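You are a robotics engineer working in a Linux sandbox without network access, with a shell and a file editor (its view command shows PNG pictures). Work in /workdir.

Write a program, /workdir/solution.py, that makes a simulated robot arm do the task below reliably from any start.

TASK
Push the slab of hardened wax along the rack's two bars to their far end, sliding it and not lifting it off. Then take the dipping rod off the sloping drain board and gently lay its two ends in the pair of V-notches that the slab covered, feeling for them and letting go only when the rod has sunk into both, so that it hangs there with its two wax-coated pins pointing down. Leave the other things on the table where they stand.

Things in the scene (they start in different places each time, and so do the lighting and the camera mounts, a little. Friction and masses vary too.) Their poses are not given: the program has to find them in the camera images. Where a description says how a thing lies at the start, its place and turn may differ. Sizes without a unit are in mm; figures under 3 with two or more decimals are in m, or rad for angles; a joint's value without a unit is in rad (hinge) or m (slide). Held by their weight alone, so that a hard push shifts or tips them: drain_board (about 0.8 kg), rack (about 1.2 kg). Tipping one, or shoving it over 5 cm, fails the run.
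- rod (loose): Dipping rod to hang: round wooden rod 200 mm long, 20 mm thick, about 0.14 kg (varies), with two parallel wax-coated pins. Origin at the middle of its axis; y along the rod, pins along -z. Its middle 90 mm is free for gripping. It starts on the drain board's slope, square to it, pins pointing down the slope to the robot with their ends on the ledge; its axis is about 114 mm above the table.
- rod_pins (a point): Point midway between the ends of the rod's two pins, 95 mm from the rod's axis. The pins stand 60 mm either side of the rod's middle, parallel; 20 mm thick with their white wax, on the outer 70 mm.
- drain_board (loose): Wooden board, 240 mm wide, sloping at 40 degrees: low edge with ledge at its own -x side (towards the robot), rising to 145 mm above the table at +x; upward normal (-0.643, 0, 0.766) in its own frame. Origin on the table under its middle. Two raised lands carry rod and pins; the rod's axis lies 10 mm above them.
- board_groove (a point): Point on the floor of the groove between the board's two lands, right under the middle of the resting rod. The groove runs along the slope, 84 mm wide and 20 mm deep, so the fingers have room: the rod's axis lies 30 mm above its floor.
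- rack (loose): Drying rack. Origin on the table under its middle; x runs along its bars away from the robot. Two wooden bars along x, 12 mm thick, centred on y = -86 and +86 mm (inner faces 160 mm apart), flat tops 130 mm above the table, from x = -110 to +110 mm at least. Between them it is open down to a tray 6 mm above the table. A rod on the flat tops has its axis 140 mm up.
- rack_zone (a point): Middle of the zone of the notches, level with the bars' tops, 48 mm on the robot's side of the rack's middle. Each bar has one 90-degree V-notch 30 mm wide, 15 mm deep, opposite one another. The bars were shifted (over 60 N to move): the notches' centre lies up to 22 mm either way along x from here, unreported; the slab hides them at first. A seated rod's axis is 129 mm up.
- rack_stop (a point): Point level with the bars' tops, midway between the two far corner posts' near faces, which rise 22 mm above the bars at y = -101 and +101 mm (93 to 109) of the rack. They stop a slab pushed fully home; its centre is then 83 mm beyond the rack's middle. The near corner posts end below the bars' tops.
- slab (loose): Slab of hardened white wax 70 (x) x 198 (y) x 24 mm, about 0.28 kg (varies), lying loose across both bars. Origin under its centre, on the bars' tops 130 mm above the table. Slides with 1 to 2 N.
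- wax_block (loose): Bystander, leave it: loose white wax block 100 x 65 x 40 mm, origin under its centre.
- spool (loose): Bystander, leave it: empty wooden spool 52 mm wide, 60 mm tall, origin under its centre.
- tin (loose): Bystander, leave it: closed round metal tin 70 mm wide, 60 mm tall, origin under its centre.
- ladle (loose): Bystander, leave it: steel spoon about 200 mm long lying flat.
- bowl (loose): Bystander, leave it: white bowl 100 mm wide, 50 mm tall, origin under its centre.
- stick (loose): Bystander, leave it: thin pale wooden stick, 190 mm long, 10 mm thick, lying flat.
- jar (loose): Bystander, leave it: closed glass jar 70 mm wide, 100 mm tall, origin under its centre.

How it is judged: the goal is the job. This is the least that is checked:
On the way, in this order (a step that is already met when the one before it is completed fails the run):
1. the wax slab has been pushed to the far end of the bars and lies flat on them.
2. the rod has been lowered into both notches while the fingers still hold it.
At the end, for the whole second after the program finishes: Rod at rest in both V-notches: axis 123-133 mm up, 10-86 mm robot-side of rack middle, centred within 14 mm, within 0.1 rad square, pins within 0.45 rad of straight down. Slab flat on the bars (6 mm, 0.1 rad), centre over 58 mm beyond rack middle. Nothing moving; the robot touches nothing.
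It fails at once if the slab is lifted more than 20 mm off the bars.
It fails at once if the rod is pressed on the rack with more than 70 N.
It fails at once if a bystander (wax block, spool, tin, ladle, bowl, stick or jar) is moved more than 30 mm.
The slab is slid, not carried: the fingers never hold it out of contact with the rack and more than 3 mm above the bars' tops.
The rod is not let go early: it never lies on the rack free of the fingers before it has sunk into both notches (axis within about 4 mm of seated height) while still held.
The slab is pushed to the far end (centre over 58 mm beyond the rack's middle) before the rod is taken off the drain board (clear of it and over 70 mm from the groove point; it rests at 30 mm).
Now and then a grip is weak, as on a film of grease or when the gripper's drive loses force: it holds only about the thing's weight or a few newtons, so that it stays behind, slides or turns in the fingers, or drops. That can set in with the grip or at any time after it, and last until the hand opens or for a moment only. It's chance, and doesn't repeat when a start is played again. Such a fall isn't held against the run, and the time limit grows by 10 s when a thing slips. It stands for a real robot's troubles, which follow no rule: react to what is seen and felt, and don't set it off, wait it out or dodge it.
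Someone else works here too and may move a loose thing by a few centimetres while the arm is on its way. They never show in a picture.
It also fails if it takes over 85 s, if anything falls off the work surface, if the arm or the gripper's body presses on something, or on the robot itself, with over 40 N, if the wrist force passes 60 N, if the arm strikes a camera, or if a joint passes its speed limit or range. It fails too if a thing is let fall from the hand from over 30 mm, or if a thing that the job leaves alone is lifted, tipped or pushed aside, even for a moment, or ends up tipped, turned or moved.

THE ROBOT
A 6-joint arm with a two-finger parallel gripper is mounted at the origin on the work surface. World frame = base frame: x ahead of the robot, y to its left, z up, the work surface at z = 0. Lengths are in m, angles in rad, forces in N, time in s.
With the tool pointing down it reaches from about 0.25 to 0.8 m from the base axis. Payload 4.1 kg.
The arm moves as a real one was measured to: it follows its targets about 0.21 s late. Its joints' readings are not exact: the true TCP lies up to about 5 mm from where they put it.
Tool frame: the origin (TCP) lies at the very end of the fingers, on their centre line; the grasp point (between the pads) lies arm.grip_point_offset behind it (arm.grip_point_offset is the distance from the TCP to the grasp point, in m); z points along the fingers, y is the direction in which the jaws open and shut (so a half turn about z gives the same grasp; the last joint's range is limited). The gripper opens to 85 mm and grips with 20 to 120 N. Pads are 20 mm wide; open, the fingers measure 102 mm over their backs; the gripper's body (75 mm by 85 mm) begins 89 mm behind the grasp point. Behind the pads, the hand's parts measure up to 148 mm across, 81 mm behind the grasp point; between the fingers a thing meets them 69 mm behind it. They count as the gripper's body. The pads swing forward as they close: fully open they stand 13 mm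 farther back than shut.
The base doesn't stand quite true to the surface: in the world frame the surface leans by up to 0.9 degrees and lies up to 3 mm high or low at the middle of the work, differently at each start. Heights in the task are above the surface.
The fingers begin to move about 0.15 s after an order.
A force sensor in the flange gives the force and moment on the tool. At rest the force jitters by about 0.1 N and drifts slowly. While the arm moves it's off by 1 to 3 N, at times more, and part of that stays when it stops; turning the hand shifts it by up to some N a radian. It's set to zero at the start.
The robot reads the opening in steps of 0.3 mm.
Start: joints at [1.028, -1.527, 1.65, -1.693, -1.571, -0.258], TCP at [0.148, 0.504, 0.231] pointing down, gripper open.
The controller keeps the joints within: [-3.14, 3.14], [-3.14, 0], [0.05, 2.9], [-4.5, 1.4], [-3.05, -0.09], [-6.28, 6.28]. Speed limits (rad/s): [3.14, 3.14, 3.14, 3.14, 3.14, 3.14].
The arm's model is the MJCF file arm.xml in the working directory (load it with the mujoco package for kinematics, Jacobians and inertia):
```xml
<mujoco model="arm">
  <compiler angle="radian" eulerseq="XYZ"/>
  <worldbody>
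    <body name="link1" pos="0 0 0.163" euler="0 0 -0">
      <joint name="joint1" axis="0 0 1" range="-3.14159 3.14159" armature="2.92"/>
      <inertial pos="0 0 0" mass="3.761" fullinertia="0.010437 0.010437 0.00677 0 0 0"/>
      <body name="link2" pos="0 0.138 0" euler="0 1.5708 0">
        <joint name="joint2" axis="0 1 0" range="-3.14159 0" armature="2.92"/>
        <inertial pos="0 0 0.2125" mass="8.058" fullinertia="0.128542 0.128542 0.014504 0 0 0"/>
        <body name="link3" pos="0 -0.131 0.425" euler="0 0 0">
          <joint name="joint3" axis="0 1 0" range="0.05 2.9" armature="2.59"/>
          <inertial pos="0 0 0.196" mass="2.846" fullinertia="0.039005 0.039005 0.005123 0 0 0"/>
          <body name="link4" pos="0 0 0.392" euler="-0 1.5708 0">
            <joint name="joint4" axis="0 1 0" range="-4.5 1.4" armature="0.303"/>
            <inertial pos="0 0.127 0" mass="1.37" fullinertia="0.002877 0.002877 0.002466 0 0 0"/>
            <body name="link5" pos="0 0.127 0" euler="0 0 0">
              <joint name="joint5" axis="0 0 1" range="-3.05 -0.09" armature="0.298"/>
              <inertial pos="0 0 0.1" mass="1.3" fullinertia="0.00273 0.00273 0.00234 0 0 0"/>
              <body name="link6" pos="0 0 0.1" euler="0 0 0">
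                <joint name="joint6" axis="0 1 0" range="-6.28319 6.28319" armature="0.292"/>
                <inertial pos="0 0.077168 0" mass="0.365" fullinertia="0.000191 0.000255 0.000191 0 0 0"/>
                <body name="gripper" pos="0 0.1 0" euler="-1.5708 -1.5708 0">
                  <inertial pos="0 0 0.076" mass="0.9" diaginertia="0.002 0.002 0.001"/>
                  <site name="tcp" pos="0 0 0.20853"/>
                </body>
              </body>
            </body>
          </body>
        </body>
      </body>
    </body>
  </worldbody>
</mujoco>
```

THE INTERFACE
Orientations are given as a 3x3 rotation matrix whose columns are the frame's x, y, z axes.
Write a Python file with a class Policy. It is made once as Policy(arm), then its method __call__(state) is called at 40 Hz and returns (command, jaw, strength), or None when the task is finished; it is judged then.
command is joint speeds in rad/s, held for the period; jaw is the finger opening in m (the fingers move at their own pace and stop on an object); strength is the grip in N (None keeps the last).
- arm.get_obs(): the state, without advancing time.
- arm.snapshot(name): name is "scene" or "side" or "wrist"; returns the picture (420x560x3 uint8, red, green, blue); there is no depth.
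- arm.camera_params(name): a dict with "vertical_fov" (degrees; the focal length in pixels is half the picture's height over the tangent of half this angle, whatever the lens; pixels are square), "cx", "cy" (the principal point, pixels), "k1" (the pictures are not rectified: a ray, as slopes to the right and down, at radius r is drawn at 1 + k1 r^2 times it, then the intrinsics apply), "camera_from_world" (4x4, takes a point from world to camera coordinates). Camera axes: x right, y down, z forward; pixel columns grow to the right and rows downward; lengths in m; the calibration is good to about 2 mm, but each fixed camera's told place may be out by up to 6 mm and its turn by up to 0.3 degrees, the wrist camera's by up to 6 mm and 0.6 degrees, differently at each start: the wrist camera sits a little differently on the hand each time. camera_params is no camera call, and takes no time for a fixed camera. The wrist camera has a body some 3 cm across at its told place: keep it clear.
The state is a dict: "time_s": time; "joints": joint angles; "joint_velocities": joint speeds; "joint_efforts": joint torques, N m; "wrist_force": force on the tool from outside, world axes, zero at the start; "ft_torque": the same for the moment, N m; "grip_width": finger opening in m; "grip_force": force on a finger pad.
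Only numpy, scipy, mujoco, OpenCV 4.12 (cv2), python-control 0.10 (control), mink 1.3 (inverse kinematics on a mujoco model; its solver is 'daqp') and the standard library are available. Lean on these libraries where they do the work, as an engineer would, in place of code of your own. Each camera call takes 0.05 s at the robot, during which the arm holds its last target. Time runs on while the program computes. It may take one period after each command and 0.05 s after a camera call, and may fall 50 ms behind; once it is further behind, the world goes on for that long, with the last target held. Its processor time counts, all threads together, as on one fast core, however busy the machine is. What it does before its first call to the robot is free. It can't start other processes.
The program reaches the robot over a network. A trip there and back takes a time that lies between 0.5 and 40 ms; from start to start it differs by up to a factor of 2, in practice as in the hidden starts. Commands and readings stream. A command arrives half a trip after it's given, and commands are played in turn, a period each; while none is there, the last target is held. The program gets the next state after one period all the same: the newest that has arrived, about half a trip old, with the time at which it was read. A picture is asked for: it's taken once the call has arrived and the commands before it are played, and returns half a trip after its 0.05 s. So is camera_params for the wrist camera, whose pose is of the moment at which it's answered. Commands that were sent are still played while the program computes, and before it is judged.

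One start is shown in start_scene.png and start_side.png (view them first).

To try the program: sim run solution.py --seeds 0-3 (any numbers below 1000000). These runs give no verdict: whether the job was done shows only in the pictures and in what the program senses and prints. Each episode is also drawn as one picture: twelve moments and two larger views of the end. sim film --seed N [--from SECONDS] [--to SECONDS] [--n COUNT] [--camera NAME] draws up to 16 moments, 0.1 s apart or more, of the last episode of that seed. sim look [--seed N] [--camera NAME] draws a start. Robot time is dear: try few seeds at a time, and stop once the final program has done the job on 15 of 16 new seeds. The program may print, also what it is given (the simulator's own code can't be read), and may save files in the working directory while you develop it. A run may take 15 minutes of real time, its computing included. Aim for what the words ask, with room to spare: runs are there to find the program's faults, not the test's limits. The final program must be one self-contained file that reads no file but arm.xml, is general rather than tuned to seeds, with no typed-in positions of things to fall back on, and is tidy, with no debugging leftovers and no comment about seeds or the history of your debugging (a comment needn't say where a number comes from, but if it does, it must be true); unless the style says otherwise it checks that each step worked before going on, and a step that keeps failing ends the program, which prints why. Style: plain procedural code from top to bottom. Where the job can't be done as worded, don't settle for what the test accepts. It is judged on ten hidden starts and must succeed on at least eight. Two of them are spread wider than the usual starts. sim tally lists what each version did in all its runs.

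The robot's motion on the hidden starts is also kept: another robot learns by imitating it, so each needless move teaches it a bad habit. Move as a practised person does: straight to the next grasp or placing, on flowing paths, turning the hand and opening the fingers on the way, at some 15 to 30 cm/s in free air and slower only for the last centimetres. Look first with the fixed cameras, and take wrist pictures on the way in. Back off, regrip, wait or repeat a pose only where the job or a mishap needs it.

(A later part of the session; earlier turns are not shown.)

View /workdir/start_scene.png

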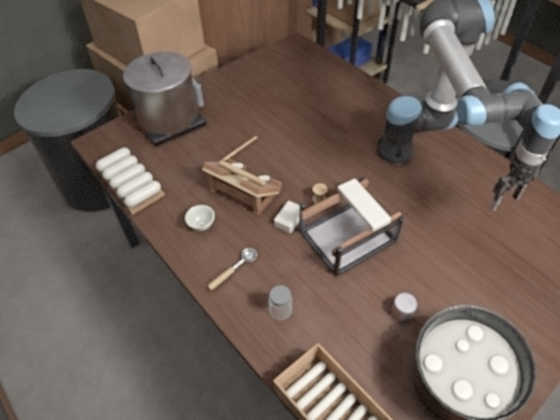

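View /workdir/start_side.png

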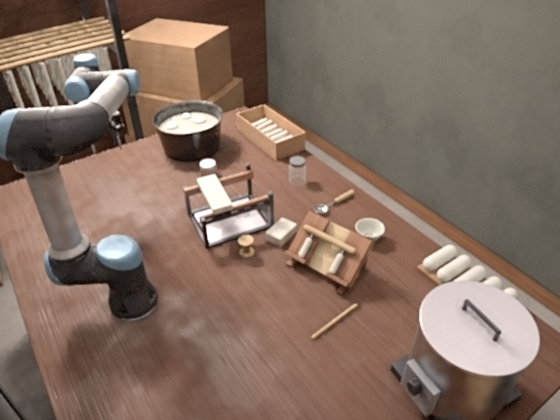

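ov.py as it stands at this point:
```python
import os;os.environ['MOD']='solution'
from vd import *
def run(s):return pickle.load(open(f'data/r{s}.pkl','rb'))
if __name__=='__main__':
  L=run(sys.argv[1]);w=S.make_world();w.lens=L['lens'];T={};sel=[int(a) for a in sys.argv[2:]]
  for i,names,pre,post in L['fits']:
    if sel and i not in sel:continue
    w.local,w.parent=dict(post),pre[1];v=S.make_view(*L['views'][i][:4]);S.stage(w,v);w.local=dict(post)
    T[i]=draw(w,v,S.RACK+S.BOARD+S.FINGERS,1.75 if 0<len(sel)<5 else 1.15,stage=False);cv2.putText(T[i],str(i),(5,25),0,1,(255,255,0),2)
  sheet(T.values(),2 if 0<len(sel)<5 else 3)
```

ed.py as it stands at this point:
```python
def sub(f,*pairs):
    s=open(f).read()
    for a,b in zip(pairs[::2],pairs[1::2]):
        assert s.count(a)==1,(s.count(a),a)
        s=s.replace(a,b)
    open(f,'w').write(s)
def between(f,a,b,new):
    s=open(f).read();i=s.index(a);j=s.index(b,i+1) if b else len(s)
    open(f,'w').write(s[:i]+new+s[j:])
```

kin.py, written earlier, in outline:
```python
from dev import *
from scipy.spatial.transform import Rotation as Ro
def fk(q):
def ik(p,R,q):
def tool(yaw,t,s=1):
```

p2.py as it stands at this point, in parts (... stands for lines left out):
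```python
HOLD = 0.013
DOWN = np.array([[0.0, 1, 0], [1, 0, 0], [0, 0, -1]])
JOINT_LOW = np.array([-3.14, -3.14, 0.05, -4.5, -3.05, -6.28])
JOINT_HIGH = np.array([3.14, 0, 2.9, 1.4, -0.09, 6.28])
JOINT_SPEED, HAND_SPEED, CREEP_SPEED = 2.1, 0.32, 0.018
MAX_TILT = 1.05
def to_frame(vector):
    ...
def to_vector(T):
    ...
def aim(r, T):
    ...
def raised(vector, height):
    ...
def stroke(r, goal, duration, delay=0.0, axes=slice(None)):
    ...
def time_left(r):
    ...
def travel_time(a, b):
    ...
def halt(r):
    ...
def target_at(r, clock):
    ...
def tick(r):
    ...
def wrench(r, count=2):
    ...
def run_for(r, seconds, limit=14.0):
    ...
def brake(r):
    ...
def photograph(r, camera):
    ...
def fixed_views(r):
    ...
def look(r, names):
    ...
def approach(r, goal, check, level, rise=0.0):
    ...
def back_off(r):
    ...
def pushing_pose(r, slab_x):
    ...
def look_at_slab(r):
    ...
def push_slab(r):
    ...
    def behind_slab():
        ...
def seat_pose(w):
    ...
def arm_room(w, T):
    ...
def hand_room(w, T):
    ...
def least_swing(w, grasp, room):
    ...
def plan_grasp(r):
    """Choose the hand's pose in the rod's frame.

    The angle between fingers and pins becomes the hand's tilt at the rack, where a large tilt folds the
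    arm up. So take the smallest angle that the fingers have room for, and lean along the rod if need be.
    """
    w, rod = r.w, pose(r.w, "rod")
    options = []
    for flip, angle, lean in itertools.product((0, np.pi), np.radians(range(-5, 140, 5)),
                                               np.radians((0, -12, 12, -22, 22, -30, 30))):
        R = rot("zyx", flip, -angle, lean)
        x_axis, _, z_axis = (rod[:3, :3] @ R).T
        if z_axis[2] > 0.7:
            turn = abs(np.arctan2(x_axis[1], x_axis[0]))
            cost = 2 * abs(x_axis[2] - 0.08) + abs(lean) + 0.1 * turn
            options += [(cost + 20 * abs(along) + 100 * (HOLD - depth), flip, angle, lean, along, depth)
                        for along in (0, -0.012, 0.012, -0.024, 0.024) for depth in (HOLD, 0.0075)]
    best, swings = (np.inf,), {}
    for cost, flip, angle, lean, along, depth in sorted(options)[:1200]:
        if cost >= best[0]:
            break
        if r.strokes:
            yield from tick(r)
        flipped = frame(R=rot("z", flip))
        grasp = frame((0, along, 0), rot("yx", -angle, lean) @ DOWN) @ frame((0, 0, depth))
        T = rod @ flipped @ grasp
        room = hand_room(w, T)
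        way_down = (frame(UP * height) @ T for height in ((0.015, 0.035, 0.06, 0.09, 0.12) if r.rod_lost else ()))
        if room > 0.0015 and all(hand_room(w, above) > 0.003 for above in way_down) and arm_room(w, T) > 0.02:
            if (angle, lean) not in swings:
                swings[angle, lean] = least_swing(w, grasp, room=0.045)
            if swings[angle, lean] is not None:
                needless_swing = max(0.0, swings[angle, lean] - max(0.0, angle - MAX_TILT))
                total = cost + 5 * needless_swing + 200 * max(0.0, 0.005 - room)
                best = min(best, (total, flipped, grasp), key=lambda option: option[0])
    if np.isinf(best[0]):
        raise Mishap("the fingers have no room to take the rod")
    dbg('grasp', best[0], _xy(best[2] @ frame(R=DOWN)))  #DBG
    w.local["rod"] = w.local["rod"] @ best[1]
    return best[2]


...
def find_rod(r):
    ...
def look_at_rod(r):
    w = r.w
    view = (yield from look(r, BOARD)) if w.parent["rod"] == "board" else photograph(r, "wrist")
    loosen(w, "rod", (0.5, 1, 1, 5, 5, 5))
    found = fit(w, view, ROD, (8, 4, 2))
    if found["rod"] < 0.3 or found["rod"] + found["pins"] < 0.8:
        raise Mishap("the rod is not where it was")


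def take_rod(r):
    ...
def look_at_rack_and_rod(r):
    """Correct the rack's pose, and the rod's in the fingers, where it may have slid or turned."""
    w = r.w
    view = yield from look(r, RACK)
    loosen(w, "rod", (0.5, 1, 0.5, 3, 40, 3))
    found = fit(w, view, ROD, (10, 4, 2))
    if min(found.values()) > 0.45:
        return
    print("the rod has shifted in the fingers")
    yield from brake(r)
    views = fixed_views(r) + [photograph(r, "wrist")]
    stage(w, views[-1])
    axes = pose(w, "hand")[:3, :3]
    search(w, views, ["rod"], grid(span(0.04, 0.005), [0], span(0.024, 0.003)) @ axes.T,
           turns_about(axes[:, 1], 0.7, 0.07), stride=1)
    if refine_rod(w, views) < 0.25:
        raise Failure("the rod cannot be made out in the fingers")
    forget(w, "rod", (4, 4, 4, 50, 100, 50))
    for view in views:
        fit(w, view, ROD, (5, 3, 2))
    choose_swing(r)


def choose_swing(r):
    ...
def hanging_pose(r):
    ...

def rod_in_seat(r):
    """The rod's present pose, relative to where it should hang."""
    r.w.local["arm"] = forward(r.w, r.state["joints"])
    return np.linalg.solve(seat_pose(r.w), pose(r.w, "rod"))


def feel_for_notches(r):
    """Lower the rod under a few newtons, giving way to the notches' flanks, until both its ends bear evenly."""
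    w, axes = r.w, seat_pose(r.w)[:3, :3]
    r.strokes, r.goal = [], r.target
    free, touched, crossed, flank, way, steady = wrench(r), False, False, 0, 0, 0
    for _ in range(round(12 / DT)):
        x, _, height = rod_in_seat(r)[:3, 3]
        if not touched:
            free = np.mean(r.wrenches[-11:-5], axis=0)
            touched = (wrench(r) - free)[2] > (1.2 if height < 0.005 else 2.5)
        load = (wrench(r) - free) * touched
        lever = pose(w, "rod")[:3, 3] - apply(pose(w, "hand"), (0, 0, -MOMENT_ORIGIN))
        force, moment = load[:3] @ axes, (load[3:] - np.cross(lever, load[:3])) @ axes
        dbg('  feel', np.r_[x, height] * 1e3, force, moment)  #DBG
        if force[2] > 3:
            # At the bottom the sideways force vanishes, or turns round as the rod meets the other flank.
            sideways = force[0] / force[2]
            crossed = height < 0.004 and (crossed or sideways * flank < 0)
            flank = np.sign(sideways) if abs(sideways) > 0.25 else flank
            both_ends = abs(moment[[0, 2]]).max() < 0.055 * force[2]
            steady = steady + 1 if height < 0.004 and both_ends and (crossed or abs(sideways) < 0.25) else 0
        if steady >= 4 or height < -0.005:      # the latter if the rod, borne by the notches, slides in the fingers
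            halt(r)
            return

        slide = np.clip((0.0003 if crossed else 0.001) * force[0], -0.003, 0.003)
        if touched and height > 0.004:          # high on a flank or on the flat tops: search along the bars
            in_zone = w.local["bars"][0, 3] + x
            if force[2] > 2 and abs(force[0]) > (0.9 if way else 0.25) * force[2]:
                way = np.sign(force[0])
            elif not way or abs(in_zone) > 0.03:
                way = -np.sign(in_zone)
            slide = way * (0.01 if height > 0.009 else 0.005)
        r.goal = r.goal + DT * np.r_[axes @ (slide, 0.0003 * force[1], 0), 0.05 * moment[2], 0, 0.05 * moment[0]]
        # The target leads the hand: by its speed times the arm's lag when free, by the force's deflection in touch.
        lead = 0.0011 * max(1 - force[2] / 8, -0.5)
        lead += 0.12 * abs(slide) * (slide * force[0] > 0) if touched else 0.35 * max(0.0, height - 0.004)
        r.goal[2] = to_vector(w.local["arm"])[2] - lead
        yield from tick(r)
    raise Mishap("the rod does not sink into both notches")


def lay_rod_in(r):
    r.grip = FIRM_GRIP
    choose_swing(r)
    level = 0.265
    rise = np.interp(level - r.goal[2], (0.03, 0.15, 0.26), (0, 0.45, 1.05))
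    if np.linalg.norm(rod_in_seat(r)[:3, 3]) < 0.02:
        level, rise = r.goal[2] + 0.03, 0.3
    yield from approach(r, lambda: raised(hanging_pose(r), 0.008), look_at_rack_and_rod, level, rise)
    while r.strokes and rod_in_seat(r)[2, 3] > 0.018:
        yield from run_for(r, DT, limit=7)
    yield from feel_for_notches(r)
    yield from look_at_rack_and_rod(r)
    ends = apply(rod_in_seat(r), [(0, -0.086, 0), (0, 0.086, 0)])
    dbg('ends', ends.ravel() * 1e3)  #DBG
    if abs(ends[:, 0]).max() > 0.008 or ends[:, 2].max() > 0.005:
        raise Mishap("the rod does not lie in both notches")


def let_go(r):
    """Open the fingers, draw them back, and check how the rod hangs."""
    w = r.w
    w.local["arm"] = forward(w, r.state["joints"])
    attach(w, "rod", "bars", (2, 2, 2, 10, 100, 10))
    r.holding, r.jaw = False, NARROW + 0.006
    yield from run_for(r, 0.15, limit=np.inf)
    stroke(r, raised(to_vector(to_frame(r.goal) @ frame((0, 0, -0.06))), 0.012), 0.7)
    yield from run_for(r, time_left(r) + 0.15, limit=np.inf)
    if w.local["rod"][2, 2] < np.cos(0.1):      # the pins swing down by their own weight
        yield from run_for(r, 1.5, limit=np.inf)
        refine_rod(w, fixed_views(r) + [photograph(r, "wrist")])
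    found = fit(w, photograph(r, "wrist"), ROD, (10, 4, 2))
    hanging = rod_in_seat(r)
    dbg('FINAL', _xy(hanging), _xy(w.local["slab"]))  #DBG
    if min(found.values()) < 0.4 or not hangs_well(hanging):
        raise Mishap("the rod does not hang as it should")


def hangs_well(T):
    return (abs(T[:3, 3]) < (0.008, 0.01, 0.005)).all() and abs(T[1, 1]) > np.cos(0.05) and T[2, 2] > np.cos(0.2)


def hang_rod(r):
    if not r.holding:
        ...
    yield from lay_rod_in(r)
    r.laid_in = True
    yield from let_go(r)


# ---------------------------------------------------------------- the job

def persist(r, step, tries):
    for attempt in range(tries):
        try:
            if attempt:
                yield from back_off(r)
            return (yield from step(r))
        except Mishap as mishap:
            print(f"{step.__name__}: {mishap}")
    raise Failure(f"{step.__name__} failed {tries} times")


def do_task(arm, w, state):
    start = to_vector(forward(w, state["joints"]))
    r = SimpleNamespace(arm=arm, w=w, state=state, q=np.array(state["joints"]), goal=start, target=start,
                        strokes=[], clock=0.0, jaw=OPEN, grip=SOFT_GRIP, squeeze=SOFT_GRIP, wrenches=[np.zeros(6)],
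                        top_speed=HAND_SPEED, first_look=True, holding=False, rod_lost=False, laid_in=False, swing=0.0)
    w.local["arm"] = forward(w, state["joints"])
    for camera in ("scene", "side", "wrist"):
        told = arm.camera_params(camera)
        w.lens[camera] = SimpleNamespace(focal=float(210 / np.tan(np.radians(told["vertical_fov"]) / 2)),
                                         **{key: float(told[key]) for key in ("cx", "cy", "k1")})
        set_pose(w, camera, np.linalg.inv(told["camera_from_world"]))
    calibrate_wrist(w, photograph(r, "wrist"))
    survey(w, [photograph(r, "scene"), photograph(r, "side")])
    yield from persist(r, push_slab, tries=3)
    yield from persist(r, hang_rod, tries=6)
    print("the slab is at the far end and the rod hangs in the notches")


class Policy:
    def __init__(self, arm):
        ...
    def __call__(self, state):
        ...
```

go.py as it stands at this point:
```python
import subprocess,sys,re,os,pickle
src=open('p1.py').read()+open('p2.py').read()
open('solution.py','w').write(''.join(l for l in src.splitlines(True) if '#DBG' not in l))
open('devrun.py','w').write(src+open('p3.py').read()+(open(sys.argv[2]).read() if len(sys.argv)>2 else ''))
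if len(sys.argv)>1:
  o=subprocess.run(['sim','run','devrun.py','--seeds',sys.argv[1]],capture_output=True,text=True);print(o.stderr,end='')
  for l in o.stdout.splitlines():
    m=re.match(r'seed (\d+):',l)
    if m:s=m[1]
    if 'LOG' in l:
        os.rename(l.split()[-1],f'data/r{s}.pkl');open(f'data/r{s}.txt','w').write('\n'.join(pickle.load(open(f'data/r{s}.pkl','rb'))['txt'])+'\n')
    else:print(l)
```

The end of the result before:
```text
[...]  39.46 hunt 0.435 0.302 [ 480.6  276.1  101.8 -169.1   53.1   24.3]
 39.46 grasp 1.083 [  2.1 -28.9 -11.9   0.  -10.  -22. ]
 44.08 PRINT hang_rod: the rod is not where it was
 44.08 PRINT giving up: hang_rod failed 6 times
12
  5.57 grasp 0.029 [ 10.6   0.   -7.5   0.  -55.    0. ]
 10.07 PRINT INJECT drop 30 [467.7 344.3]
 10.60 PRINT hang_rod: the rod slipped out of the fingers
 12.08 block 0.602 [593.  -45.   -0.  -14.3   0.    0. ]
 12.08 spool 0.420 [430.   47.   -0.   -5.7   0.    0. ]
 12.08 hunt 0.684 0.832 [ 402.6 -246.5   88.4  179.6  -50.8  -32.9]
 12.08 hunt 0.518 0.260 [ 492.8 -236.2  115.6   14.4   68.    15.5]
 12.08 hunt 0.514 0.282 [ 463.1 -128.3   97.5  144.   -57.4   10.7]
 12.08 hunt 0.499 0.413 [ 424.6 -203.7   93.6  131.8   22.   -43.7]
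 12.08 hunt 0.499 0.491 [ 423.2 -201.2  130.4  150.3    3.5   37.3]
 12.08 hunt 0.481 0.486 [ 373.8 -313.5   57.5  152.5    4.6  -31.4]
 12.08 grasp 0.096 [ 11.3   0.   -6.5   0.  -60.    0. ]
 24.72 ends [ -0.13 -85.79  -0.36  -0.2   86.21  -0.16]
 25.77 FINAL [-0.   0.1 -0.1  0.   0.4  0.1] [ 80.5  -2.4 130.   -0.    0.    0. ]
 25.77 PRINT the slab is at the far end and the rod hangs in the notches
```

```bash
cd /workdir; grep feel data/r6.txt | head -400 | awk 'NR%10==0'; grep -B6 -A1 'board 3 mm' data/r6.txt | cut -c1-150; python -c "
from ov import *
sheet([im if k==2 else cv2.resize(im[110:320,130:410],None,fx=2,fy=2) for s in (4,7) for k,im in enumerate(run(s)['end'])]+[v[1] for v in run(7)['views'] if v[0]=='wrist' and 13<v[4]<21][:2]+[v[1] for v in run(6)['views'] if v[0]=='wrist' and 9<v[4]][:1],3)"
```

View /workdir/z.png

```text
 22.35   feel [ 0.16 13.17] [-1.69 -0.7   6.11] [ 0.16 -0.08  0.13]
 22.60   feel [ 2.65 13.2 ] [-1.23 -0.5   4.53] [ 0.14 -0.13  0.11]
 22.85   feel [ 5.14 13.09] [-1.03 -0.52  4.57] [ 0.12 -0.08  0.11]
 23.10   feel [ 7.64 13.01] [-0.99 -0.91  4.76] [ 0.2  -0.03  0.18]
 23.35   feel [10.15 12.95] [-1.11 -0.88  4.71] [ 0.19 -0.07  0.15]
 23.60   feel [12.64 12.89] [-0.96 -0.71  4.83] [ 0.14 -0.    0.14]
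 23.85   feel [15.14 12.8 ] [-1.01 -0.51  4.59] [ 0.1  -0.04  0.11]
 24.10   feel [17.66 12.72] [-0.74 -0.7   4.72] [0.13 0.02 0.14]
 24.35   feel [20.15 12.65] [-0.65 -0.68  4.55] [0.12 0.02 0.14]
 24.60   feel [22.66 12.57] [-0.91 -0.81  4.57] [ 0.15 -0.04  0.16]
 24.85   feel [25.16 12.49] [-1.22 -0.72  4.69] [ 0.11 -0.1   0.13]
 25.10   feel [27.65 12.43] [-0.7  -0.32  4.89] [0.01 0.06 0.07]
 25.35   feel [30.15 12.38] [-1.04 -0.64  4.85] [ 0.06 -0.01  0.12]
 25.60   feel [32.65 12.32] [-0.85 -0.47  4.78] [ 0.06 -0.01  0.12]
 25.85   feel [32.8  11.78] [ 2.24 -0.66  6.04] [ 0.08 -0.01  0.13]
 26.10   feel [30.46 11.86] [ 1.54 -0.86  4.3 ] [ 0.13 -0.05  0.18]
 26.35   feel [28.   11.85] [ 1.73 -0.65  4.4 ] [ 0.06 -0.05  0.14]
 26.60   feel [25.51 11.85] [ 2.03 -0.58  4.55] [0.04 0.05 0.14]
 26.85   feel [23.   11.86] [ 1.88 -0.56  4.68] [0.03 0.07 0.13]
 27.10   feel [20.5  11.86] [ 1.75 -0.68  4.54] [0.05 0.   0.14]
 27.35   feel [18.   11.86] [ 1.9  -0.93  4.94] [0.1  0.1  0.21]
 27.60   feel [15.5  11.86] [ 2.1  -0.27  4.62] [-0.04  0.09  0.09]
 27.85   feel [13.   11.86] [ 1.51 -0.62  4.49] [ 0.03 -0.07  0.14]
 28.10   feel [10.5  11.86] [ 1.95 -0.58  4.61] [0.02 0.04 0.13]
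 28.35   feel [ 8.   11.87] [ 2.17 -0.43  4.56] [-0.02  0.1   0.12]
 28.60   feel [ 5.51 11.86] [ 2.03 -0.64  4.49] [0.03 0.02 0.14]
 28.85   feel [ 3.02 11.86] [ 2.06 -0.89  4.72] [0.09 0.03 0.18]
 29.10   feel [ 0.49 11.82] [ 1.66 -0.69  4.12] [ 0.02 -0.03  0.16]
 29.35   feel [-2.11 11.51] [ 0.85 -0.37  2.96] [-0.09 -0.08  0.15]
 29.60   feel [-4.68 10.94] [ 1.2  -0.29  2.19] [-0.1   0.1   0.16]
 29.85   feel [-7.21 10.15] [ 0.62 -0.75  1.97] [-0.    0.03  0.22]
 30.10   feel [-9.73  9.26] [ 0.35 -0.35  1.11] [-0.07 -0.07  0.13]
 30.35   feel [-12.14   8.18] [ 0.38 -0.96  0.63] [0.09 0.01 0.2 ]
 30.60   feel [-13.63   7.1 ] [-0.38 -0.45  1.43] [-0.03 -0.09  0.11]
 30.85   feel [-14.81   5.9 ] [-1.15 -0.48  3.47] [-0.03  0.    0.13]
 31.10   feel [-16.04   4.76] [-0.01 -0.93  3.06] [ 0.07 -0.06  0.03]
 31.35   feel [-17.24   3.93] [ 2.56 -0.98  1.98] [ 0.13 -0.04 -0.1 ]
 31.60   feel [-17.68   3.18] [-0.07 -0.41  5.45] [ 0.23 -0.08 -0.11]
 36.43   feel [-0.53 11.85] [0.69 0.08 8.73] [0.02 0.1  0.01]
 36.68   feel [-1.09 12.09] [ 1.89 -0.28  6.27] [0.04 0.04 0.02]
  7.28 look rack 0.716 [0. 0. 0.]
  7.31 fit 8 wrist {'rack': 1.0, 'bars': 0.9} rack[ 510.3 -125.    -0.    -4.3] bars[-19.8] hand [-0.1 -0.  -0.3]
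  7.33 fit 8 wrist {'slab': 0.88} slab[ 82.5   3.2 130.    0.1] hand [-0.1 -0.  -0.4]
  7.83 grasp 0.577 [  9.2   0.   -9.2   0.  -45.    0. ]
  7.83 PRINT INJECT rod
  9.32 look board 0.561 [  0. -18.   0.]
  9.72 PRINT found the board 3 mm away
  9.88 fit 10 wrist {'board': 0.8, 'pins': 0.0, 'rod': 0.5} board[493.1 188.6   0.7  -6.3] rod[  0.5  19.4 114.3   0.   50.    0. ] hand [-0.1 -0.  -0
```

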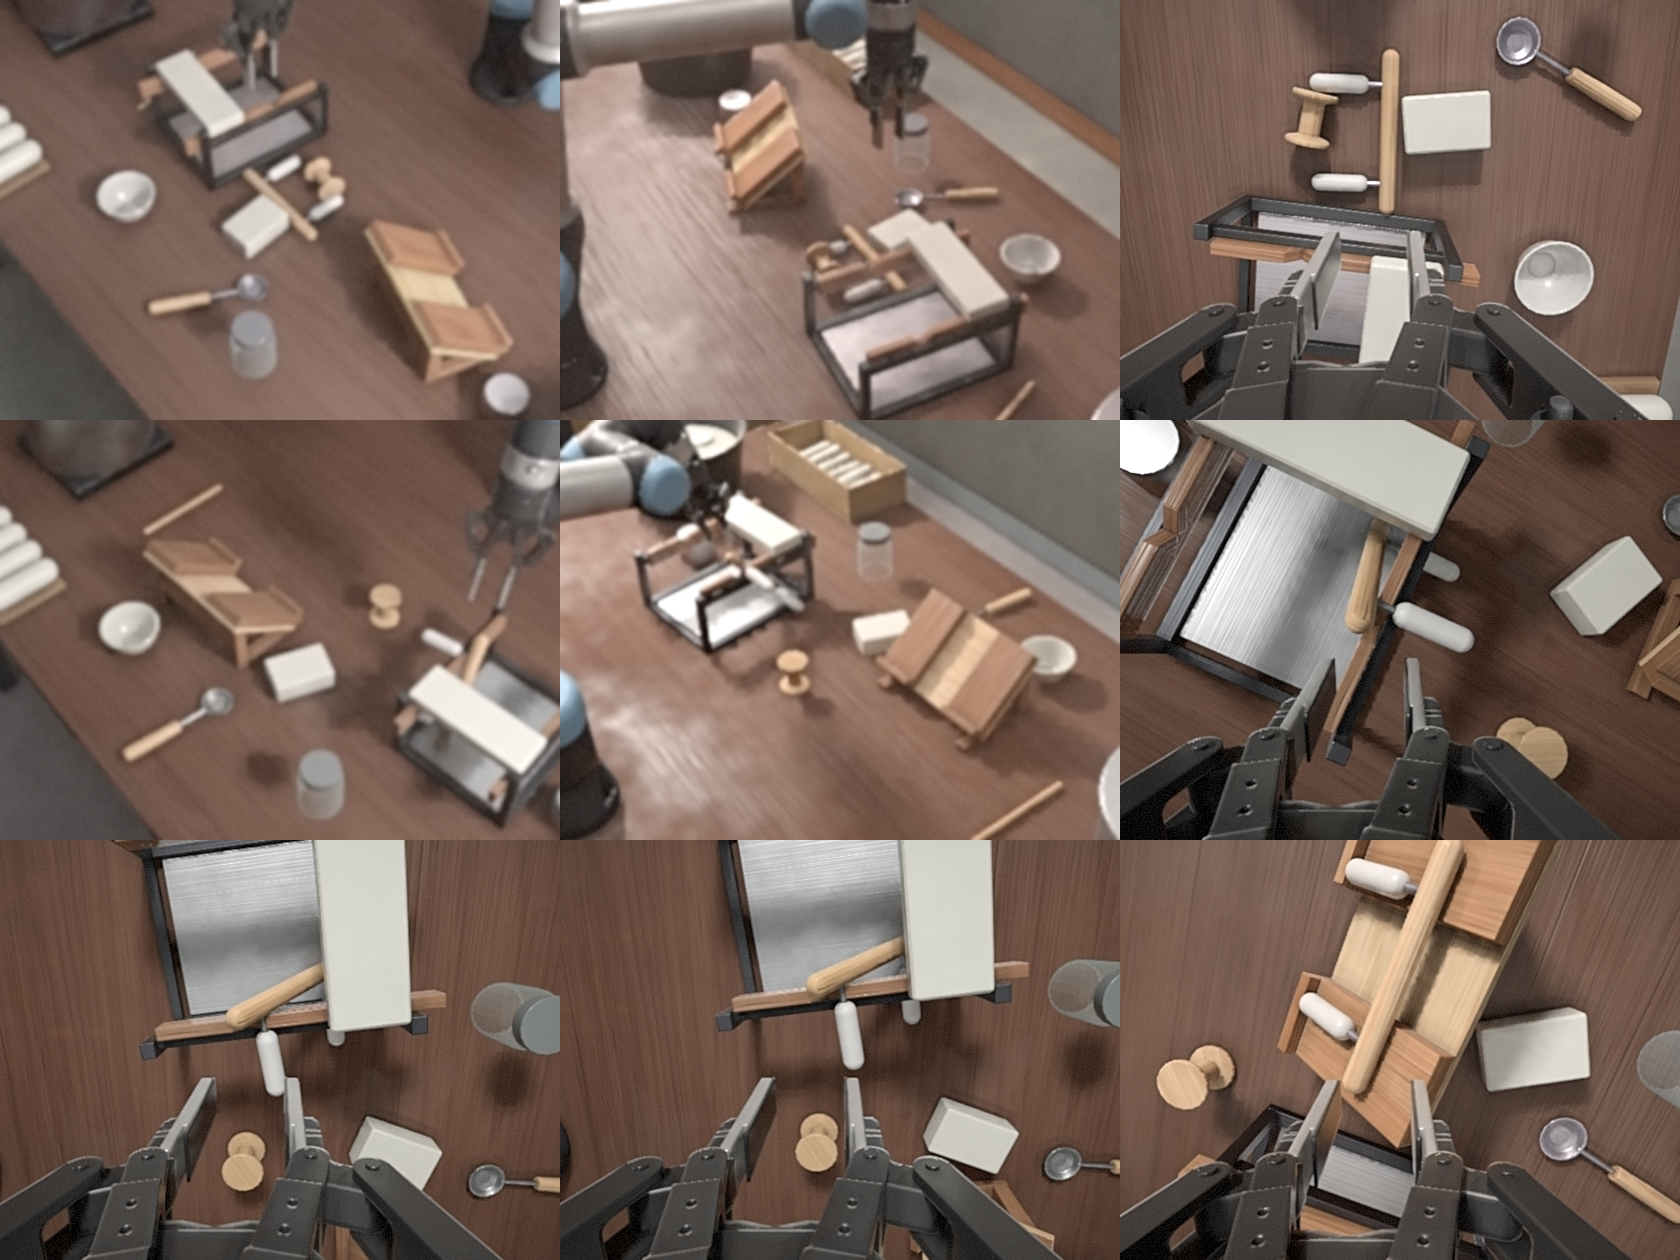

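```bash
cd /workdir; cat > e11.py <<'E'
from ed import *
f='p2.py'
sub(f,'''        if steady >= 4 or height < -0.005:      # the latter if the rod, borne by the notches, slides in the fingers
''','''        if steady >= 4:
            w.local["bars"] = w.local["bars"] @ frame((x, 0, 0))
        if steady >= 4 or height < -0.005:      # the latter if the rod, borne by the notches, slides in the fingers
''','(0.9 if way else 0.25)','(0.9 if way or height > 0.009 else 0.25)','''        if touched and height > 0.004:          # high''','''        roll, _, yaw = np.clip(0.15 * (moment - moment.clip(-0.17, 0.17)), -0.03, 0.03)
        if touched and height > 0.004 and abs(roll) < 0.01:     # high''','0.05 * moment[2], 0, 0.05 * moment[0]]','yaw, 0, roll]','(0, -0.012, 0.012, -0.024, 0.024)','(0, -0.016, 0.016, -0.032, 0.032)',
'''    loosen(w, "rod", (0.5, 1, 1, 5, 5, 5))
''','''    search(w, [view], ROD, np.outer(span(0.04, 0.002), pose(w, "rod")[:3, 1]), margin=0.003, stride=1)
    loosen(w, "rod", (0.5, 3, 1, 5, 5, 5))
''')
between(f,'def persist','def do_task','''def persist(r, step, tries):
    mishaps = []
    while len(mishaps) < tries and mishaps[-3:] != mishaps[-1:] * 3 or not mishaps:
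        pass


''')
between(f,'def persist','def do_task','''def persist(r, step, tries):
    """Do the step, and after a mishap back off and do it again, unless the same one keeps happening."""
    mishaps = []
    for _ in range(tries):
        try:
            if mishaps:
                yield from back_off(r)
            yield from step(r)
            return
        except Mishap as mishap:
            print(f"{step.__name__}: {mishap}")
            mishaps.append(str(mishap))
        if mishaps[-3:].count(mishaps[-1]) == 3:
            break
    raise Failure(f"{step.__name__} failed {len(mishaps)} times, at last because {mishaps[-1]}")


''')
E
python e11.py; python go.py; cat > a6.py <<'E'
from ov import *
w=S.make_world();items=[]
for s in (0,2,5,9,13,10,12):
  L=run(s)
  for i,n,pre,post in L['fits']:
    if 'rod' in n and pre[1]['rod']=='hand' and L['views'][i][0]=='wrist':items.append((S.make_view(*L['views'][i][:4]),{**w.local,**post},{**w.parent,**pre[1]},pre[2]))
w.lens=L['lens'];print(len(items))
for kind,vals in dict(none=[0],roll=[-5,-10,-20,-45],slide=[3,6,12],pivot=[2,-4,4,8,-8],depth=[3,6,9]).items():
  for a in vals:
    det=0;E=[];sh=[]
    for v,loc,par,cov in items:
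      w.local,w.parent=dict(loc),par;w.cov=np.zeros_like(w.cov);w.cov[:len(cov),:len(cov)]=cov;T=loc['rod'];r=np.radians(a)
      w.local['rod']=dict(none=T,roll=T@S.frame(R=S.rot('y',r)),slide=T@S.frame((0,a/1e3,0)),pivot=S.frame(T[:3,3],S.rot('y',r)@T[:3,:3]),depth=S.frame((0,0,a/1e3))@T)[kind]
      f=S.fit(w,v,S.ROD,(10,4,2));sh.append(min(f.values()))
      if sh[-1]<=.45:det+=1
      else:P=[(0,.086,0),(0,-.086,0),(0,0,-.095)];E.append(np.linalg.norm(S.apply(T,P)-S.apply(w.local['rod'],P),axis=1).max()*1e3)
    print(kind,a,'noticed',det,'share',np.percentile(sh,[0,50,100]).round(2),'left error',np.percentile(E,[50,100]).round(1) if E else '')
E
python a6.py
```

```bash
cd /workdir; python go.py 14-25 | grep -v -e drawn -e 'printed:'; for s in $(seq 14 25); do grep -hE 'grasp|FINAL' data/r$s.txt|tr '\n' ' ';echo; done
```

```text
24
none 0 noticed 0 share [0.52 0.78 0.9 ] left error [0.1 0.4]
roll -5 noticed 7 share [0.15 0.59 0.83] left error [1.4 7.4]
roll -10 noticed 22 share [0.14 0.3  0.58] left error [15.3 15.6]
roll -20 noticed 24 share [0.   0.19 0.38] left error 
roll -45 noticed 23 share [0.  0.  0.5] left error [72.6 72.6]
slide 3 noticed 6 share [0.32 0.62 0.86] left error [0.5 1.1]
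slide 6 noticed 22 share [0.   0.19 0.65] left error [3.3 5.1]
slide 12 noticed 23 share [0.   0.16 0.46] left error [11.6 11.6]
pivot 2 noticed 1 share [0.41 0.67 0.83] left error [3.  3.1]
pivot -4 noticed 7 share [0.12 0.49 0.7 ] left error [6.1 6.2]
pivot 4 noticed 16 share [0.25 0.41 0.69] left error [6.  6.1]
pivot 8 noticed 21 share [0.19 0.3  0.54] left error [12.1 12.2]
pivot -8 noticed 19 share [0.09 0.28 0.57] left error [12.1 12.1]
depth 3 noticed 0 share [0.45 0.69 0.81] left error [2.9 3. ]
depth 6 noticed 8 share [0.3  0.53 0.71] left error [5.9 6. ]
depth 9 noticed 9 share [0.14 0.5  0.7 ] left error [8.9 9.1]
```

```text
seed 14: ran (17.06 s, 0.4 s of it while the program computed)
  peaks (forces smoothed over 0.04 s; joint_speed as a share of its limit): {'wrist_N': 8.5, 'joint_speed': 0.64}
    the slab is at the far end and the rod hangs in the notches
seed 15: ran (17.62 s, 0.49 s of it while the program computed)
  peaks (forces smoothed over 0.04 s; joint_speed as a share of its limit): {'wrist_N': 10.33, 'joint_speed': 0.58}
    the slab is at the far end and the rod hangs in the notches
seed 16: ran (18.27 s, 0.33 s of it while the program computed)
  peaks (forces smoothed over 0.04 s; joint_speed as a share of its limit): {'wrist_N': 11.84, 'joint_speed': 0.63}
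    the slab is at the far end and the rod hangs in the notches
seed 17: ran (18.38 s, 0.38 s of it while the program computed)
  peaks (forces smoothed over 0.04 s; joint_speed as a share of its limit): {'wrist_N': 11.95, 'joint_speed': 0.66}
    the slab is at the far end and the rod hangs in the notches
seed 18: ran (17.2 s, 0.45 s of it while the program computed)
  peaks (forces smoothed over 0.04 s; joint_speed as a share of its limit): {'wrist_N': 8.27, 'joint_speed': 0.64}
    the slab is at the far end and the rod hangs in the notches
seed 19: ran (17.09 s, 0.41 s of it while the program computed)
  peaks (forces smoothed over 0.04 s; joint_speed as a share of its limit): {'wrist_N': 10.12, 'joint_speed': 0.63}
    the slab is at the far end and the rod hangs in the notches
seed 20: ran (16.69 s, 0.29 s of it while the program computed)
  peaks (forces smoothed over 0.04 s; joint_speed as a share of its limit): {'wrist_N': 11.93, 'joint_speed': 0.64}
    the slab is at the far end and the rod hangs in the notches
seed 21: ran (19.26 s, 0.52 s of it while the program computed)
  peaks (forces smoothed over 0.04 s; joint_speed as a share of its limit): {'wrist_N': 7.73, 'joint_speed': 0.63}
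    the slab is at the far end and the rod hangs in the notches
seed 22: ran (17.44 s, 0.3 s of it while the program computed)
  peaks (forces smoothed over 0.04 s; joint_speed as a share of its limit): {'wrist_N': 11.63, 'joint_speed': 0.64}
    the slab is at the far end and the rod hangs in the notches
seed 23: ran (18.62 s, 0.35 s of it while the program computed)
  peaks (forces smoothed over 0.04 s; joint_speed as a share of its limit): {'wrist_N': 8.35, 'joint_speed': 0.58}
    the slab is at the far end and the rod hangs in the notches
seed 24: ran (15.52 s, 0.29 s of it while the program computed)
  peaks (forces smoothed over 0.04 s; joint_speed as a share of its limit): {'wrist_N': 13.27, 'joint_speed': 0.59}
    the slab is at the far end and the rod hangs in the notches
seed 25: ran (18.26 s, 0.35 s of it while the program computed)
  peaks (forces smoothed over 0.04 s; joint_speed as a share of its limit): {'wrist_N': 10.09, 'joint_speed': 0.66}
    the slab is at the far end and the rod hangs in the notches
12 run
  6.03 grasp 0.026 [ 10.6   0.   -7.5   0.  -55.    0. ]  15.60 FINAL [ 0.3 -0.1  0.1 -0.   0.1  0.1] [ 79.8   1.9 130.    0.2   0.    0. ] 
  6.74 grasp 0.205 [ 10.    0.   -8.4   0.  -50.    0. ]  16.15 FINAL [-0.6 -0.7  1.3 -0.  -0.1  0.1] [ 81.9   2.  130.   -0.5  -0.   -0. ] 
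  5.76 grasp 0.037 [ 10.6   0.   -7.5   0.  -55.    0. ]  16.80 FINAL [ 0.4  0.  -0.   0.1  0.2 -0. ] [ 80.1   0.2 130.    0.1   0.    0. ] 
  6.91 grasp 0.049 [ 10.6   0.   -7.5   0.  -55.    0. ]  16.93 FINAL [-2.8  0.   1.  -0.1 -0.1  0.1] [ 80.5   4.2 130.   -0.1   0.    0. ] 
  6.02 grasp 0.335 [ 10.4  -2.7  -7.3   0.  -55.  -12. ]  15.73 FINAL [-0.5  0.5 -0.3  0.1  0.7 -0.1] [ 79.5   3.2 130.    0.3   0.    0. ] 
  5.81 grasp 0.048 [ 10.6   0.   -7.5   0.  -55.    0. ]  15.62 FINAL [-1.   0.2  0.7 -0.  -0.  -0. ] [ 80.1   0.5 130.    0.1   0.    0. ] 
  5.87 grasp 0.240 [ 10.    0.   -8.4   0.  -50.    0. ]  15.22 FINAL [ 0.6  0.2  0.5 -0.   0.2  0. ] [ 81.2  -4.  130.    0.1   0.    0. ] 
  6.89 grasp 0.013 [ 10.6   0.   -7.5   0.  -55.    0. ]  17.79 FINAL [ 0.6  0.   0.9 -0.1  0.5  0.1] [ 79.8  -2.9 130.    0.    0.    0. ] 
  5.78 grasp 0.023 [ 10.6   0.   -7.5   0.  -55.    0. ]  15.97 FINAL [ 1.   0.4  0.3 -0.1  0.8  0. ] [ 80.9  -1.3 130.    0.4   0.    0. ] 
  6.70 grasp 0.037 [ 10.6   0.   -7.5   0.  -55.    0. ]  17.15 FINAL [ 1.1  0.1  0.3 -0.1  0.3  0.1] [ 80.7  -0.7 130.   -0.    0.    0. ] 
  5.59 grasp 0.066 [ 10.6   0.   -7.5   0.  -55.    0. ]  14.07 FINAL [0.2 0.3 0.5 0.  0.7 0.1] [ 80.2  -4.2 130.    0.1   0.    0. ] 
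  6.76 grasp 0.041 [ 10.6   0.   -7.5   0.  -55.    0. ]  16.80 FINAL [-1.1 -0.6  0.5 -0.1  0.3  0.1] [ 79.3   2.1 130.    0.1   0.    0. ]
```

```bash
cd /workdir; cat > e12.py <<'E'
from ed import *
f='p2.py'
sub(f,'''    if min(found.values()) > 0.45:
        return
    print("the rod has shifted in the fingers")
    yield from brake(r)
''','''    if min(found.values()) < 0.48:
        print("the rod seems to have shifted in the fingers")
        yield from remeasure_held_rod(r)


def remeasure_held_rod(r):
    w = r.w
    yield from brake(r)
''')
between(f,'def feel_for_notches','def let_go','''def feel_for_notches(r):
    """Lower the rod under a few newtons, giving way to the notches' flanks, until both its ends bear evenly.

    Returns whether it has sunk in.
    """
    w, axes = r.w, seat_pose(r.w)[:3, :3]
    r.strokes, r.goal = [], r.target
    touched = both_flanks = False
    flank = way = steady = 0
    for _ in range(round(12 / DT)):
        x, _, height = rod_in_seat(r)[:3, 3]
        if not touched:
            free = np.mean(r.wrenches[-11:-5], axis=0)
            touched = (wrench(r) - free)[2] > (1.2 if height < 0.005 else 2.5)
        load = (wrench(r) - free) * touched
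        lever = pose(w, "rod")[:3, 3] - apply(pose(w, "hand"), (0, 0, -MOMENT_ORIGIN))
        force, moment = load[:3] @ axes, (load[3:] - np.cross(lever, load[:3])) @ axes
        dbg('  feel', np.r_[x, height] * 1e3, force, moment)  #DBG

        # At the bottom the sideways force vanishes, or turns round as the rod meets the other flank.
        if force[2] > 3:
            sideways = force[0] / force[2]
            both_flanks = both_flanks or sideways * flank < (0 if height < 0.004 else -0.9)
            if abs(sideways) > 0.25 and height < 0.008 and not flank:
                flank = way or np.sign(sideways)
            both_ends = abs(moment[[0, 2]]).max() < 0.055 * force[2]
            at_bottom = both_flanks or (height < 0.004 and abs(sideways) < 0.25)
            steady = steady + 1 if both_ends and at_bottom else 0
        if steady >= 4:
            w.local["bars"] = w.local["bars"] @ frame((x, 0, 0))
            return True
        if height < -0.005:     # the notches bear the rod, and it slides in the fingers
            return True

        slide = np.clip((0.0003 if both_flanks else 0.001) * force[0], -0.003, 0.003)
        roll, _, yaw = np.clip(0.15 * (moment - moment.clip(-0.17, 0.17)), -0.03, 0.03)
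        if touched and height > 0.004 and abs(roll) < 0.01 and not both_flanks:
            # High on a flank or on the flat tops: search along the bars, within the notches' zone.
            in_zone = w.local["bars"][0, 3] + x
            if force[2] > 2 and abs(force[0]) > (0.9 if way or height > 0.009 else 0.25) * force[2]:
                way = np.sign(force[0])
            elif not way or abs(in_zone) > 0.03:
                way = -np.sign(in_zone)
            slide = way * (0.01 if height > 0.009 else 0.005)
        r.goal = r.goal + DT * np.r_[axes @ (slide, 0.0003 * force[1], 0), yaw, 0, roll]

        # The target leads the hand: by its speed times the arm's lag when free, by the force's deflection in touch.
        lead = 0.0011 * max(1 - force[2] / 8, -0.5)
        lead += 0.12 * abs(slide) * (slide * force[0] > 0) if touched else 0.35 * max(0.0, height - 0.004)
        r.goal[2] = to_vector(w.local["arm"])[2] - lead
        yield from tick(r)
    return False


def ends_seated(r):
    ends = apply(rod_in_seat(r), [(0, -0.086, 0), (0, 0.086, 0)])
    dbg('ends', ends.ravel() * 1e3)  #DBG
    return abs(ends[:, 0]).max() < 0.01 and ends[:, 2].max() < 0.004


def lay_rod_in(r):
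    r.grip = FIRM_GRIP
    choose_swing(r)
    level = 0.265       # the hanging pins clear the slab and the posts
    rise = np.interp(level - r.goal[2], (0.03, 0.15, 0.26), (0, 0.45, 1.05))
    if np.linalg.norm(rod_in_seat(r)[:3, 3]) < 0.02 and rod_in_seat(r)[1, 1] > 0.98:
        level, rise = r.goal[2] + 0.03, 0.3
    yield from approach(r, lambda: raised(hanging_pose(r), 0.008), look_at_rack_and_rod, level, rise)
    while r.strokes and rod_in_seat(r)[2, 3] > 0.018:
        yield from run_for(r, DT, limit=7)
    sunk = yield from feel_for_notches(r)
    halt(r)
    yield from look_at_rack_and_rod(r)
    if not (sunk and ends_seated(r)):
        yield from remeasure_held_rod(r)
        if not ends_seated(r):
            raise Mishap("the rod does not lie in both notches")


''')
E
python e12.py; python go.py; python - <<'E'
from kin import *
im=np.full((900,1800,3),255,'u1')
for s in list(range(14,26)):
    L=pickle.load(open(f'data/r{s}.pkl','rb'));g=[(a['grip_force']) for a,t,j in L['st'] if j==0][45:];print(s,round(min(g),1),end='; ')
for k,s in enumerate((17,18,21)):
    L=pickle.load(open(f'data/r{s}.pkl','rb'));t=np.array([a[0]['time_s'] for a in L['st']]);P=np.array([fk(a[0]['joints'])[0] for a in L['st']])
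    v=np.linalg.norm(np.diff(P,axis=0),axis=1)/np.diff(t).clip(1e-3)
    for y,c in((v,(255,0,0)),(P[1:,2],(0,150,0)),(v*0,(0,0,0))):cv2.polylines(im,[np.c_[t[1:]*100,k*300+290-y*800].astype('i4')],False,c,1)
cv2.imwrite('z.png',im)
E
grep -h "'rod': .*'pins'" data/r{14..25}.txt | grep -oE "'(rod|pins)': [0-9.]+" | sort | awk '{a[$1]++; if(a[$1]<6)printf "%s %s  ",$1,$2}'; grep -h "{'slab'" data/r{14..25}.txt | cut -c1-50 | sort -k6 | head -4;  grep -h " look " data/r{14..25}.txt | sort -k4 | head -3; grep -hE "^ +0... (rack|board) " data/r{14..25}.txt | cut -c1-20| sort -k3 | head -3
```

View /workdir/z.png

```text
14 49.4; 15 49.4; 16 49.4; 17 40.4; 18 49.5; 19 49.4; 20 49.4; 21 49.4; 22 49.3; 23 49.4; 24 49.4; 25 49.5; 'pins': 0.58  'pins': 0.63  'pins': 0.74  'pins': 0.75  'pins': 0.76  'rod': 0.47  'rod': 0.47  'rod': 0.52  'rod': 0.59  'rod': 0.61    6.41 fit 5 wrist {'slab': 0.27} slab[ 80.9   3.3
  5.67 fit 5 wrist {'slab': 0.34} slab[ 80.6   3.1
  5.71 fit 5 wrist {'slab': 0.38} slab[ 80.5   1.2
  2.48 fit 3 wrist {'slab': 0.46} slab[-50.9   0.7
  6.62 look board 0.621 [0. 0. 0.]
  7.66 look board 0.644 [-6.  0.  0.]
  5.66 look rack 0.647 [0. 0. 0.]
  0.17 board 0.460 [
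  0.17 rack 0.470 [a
  0.17 board 0.500 [
```

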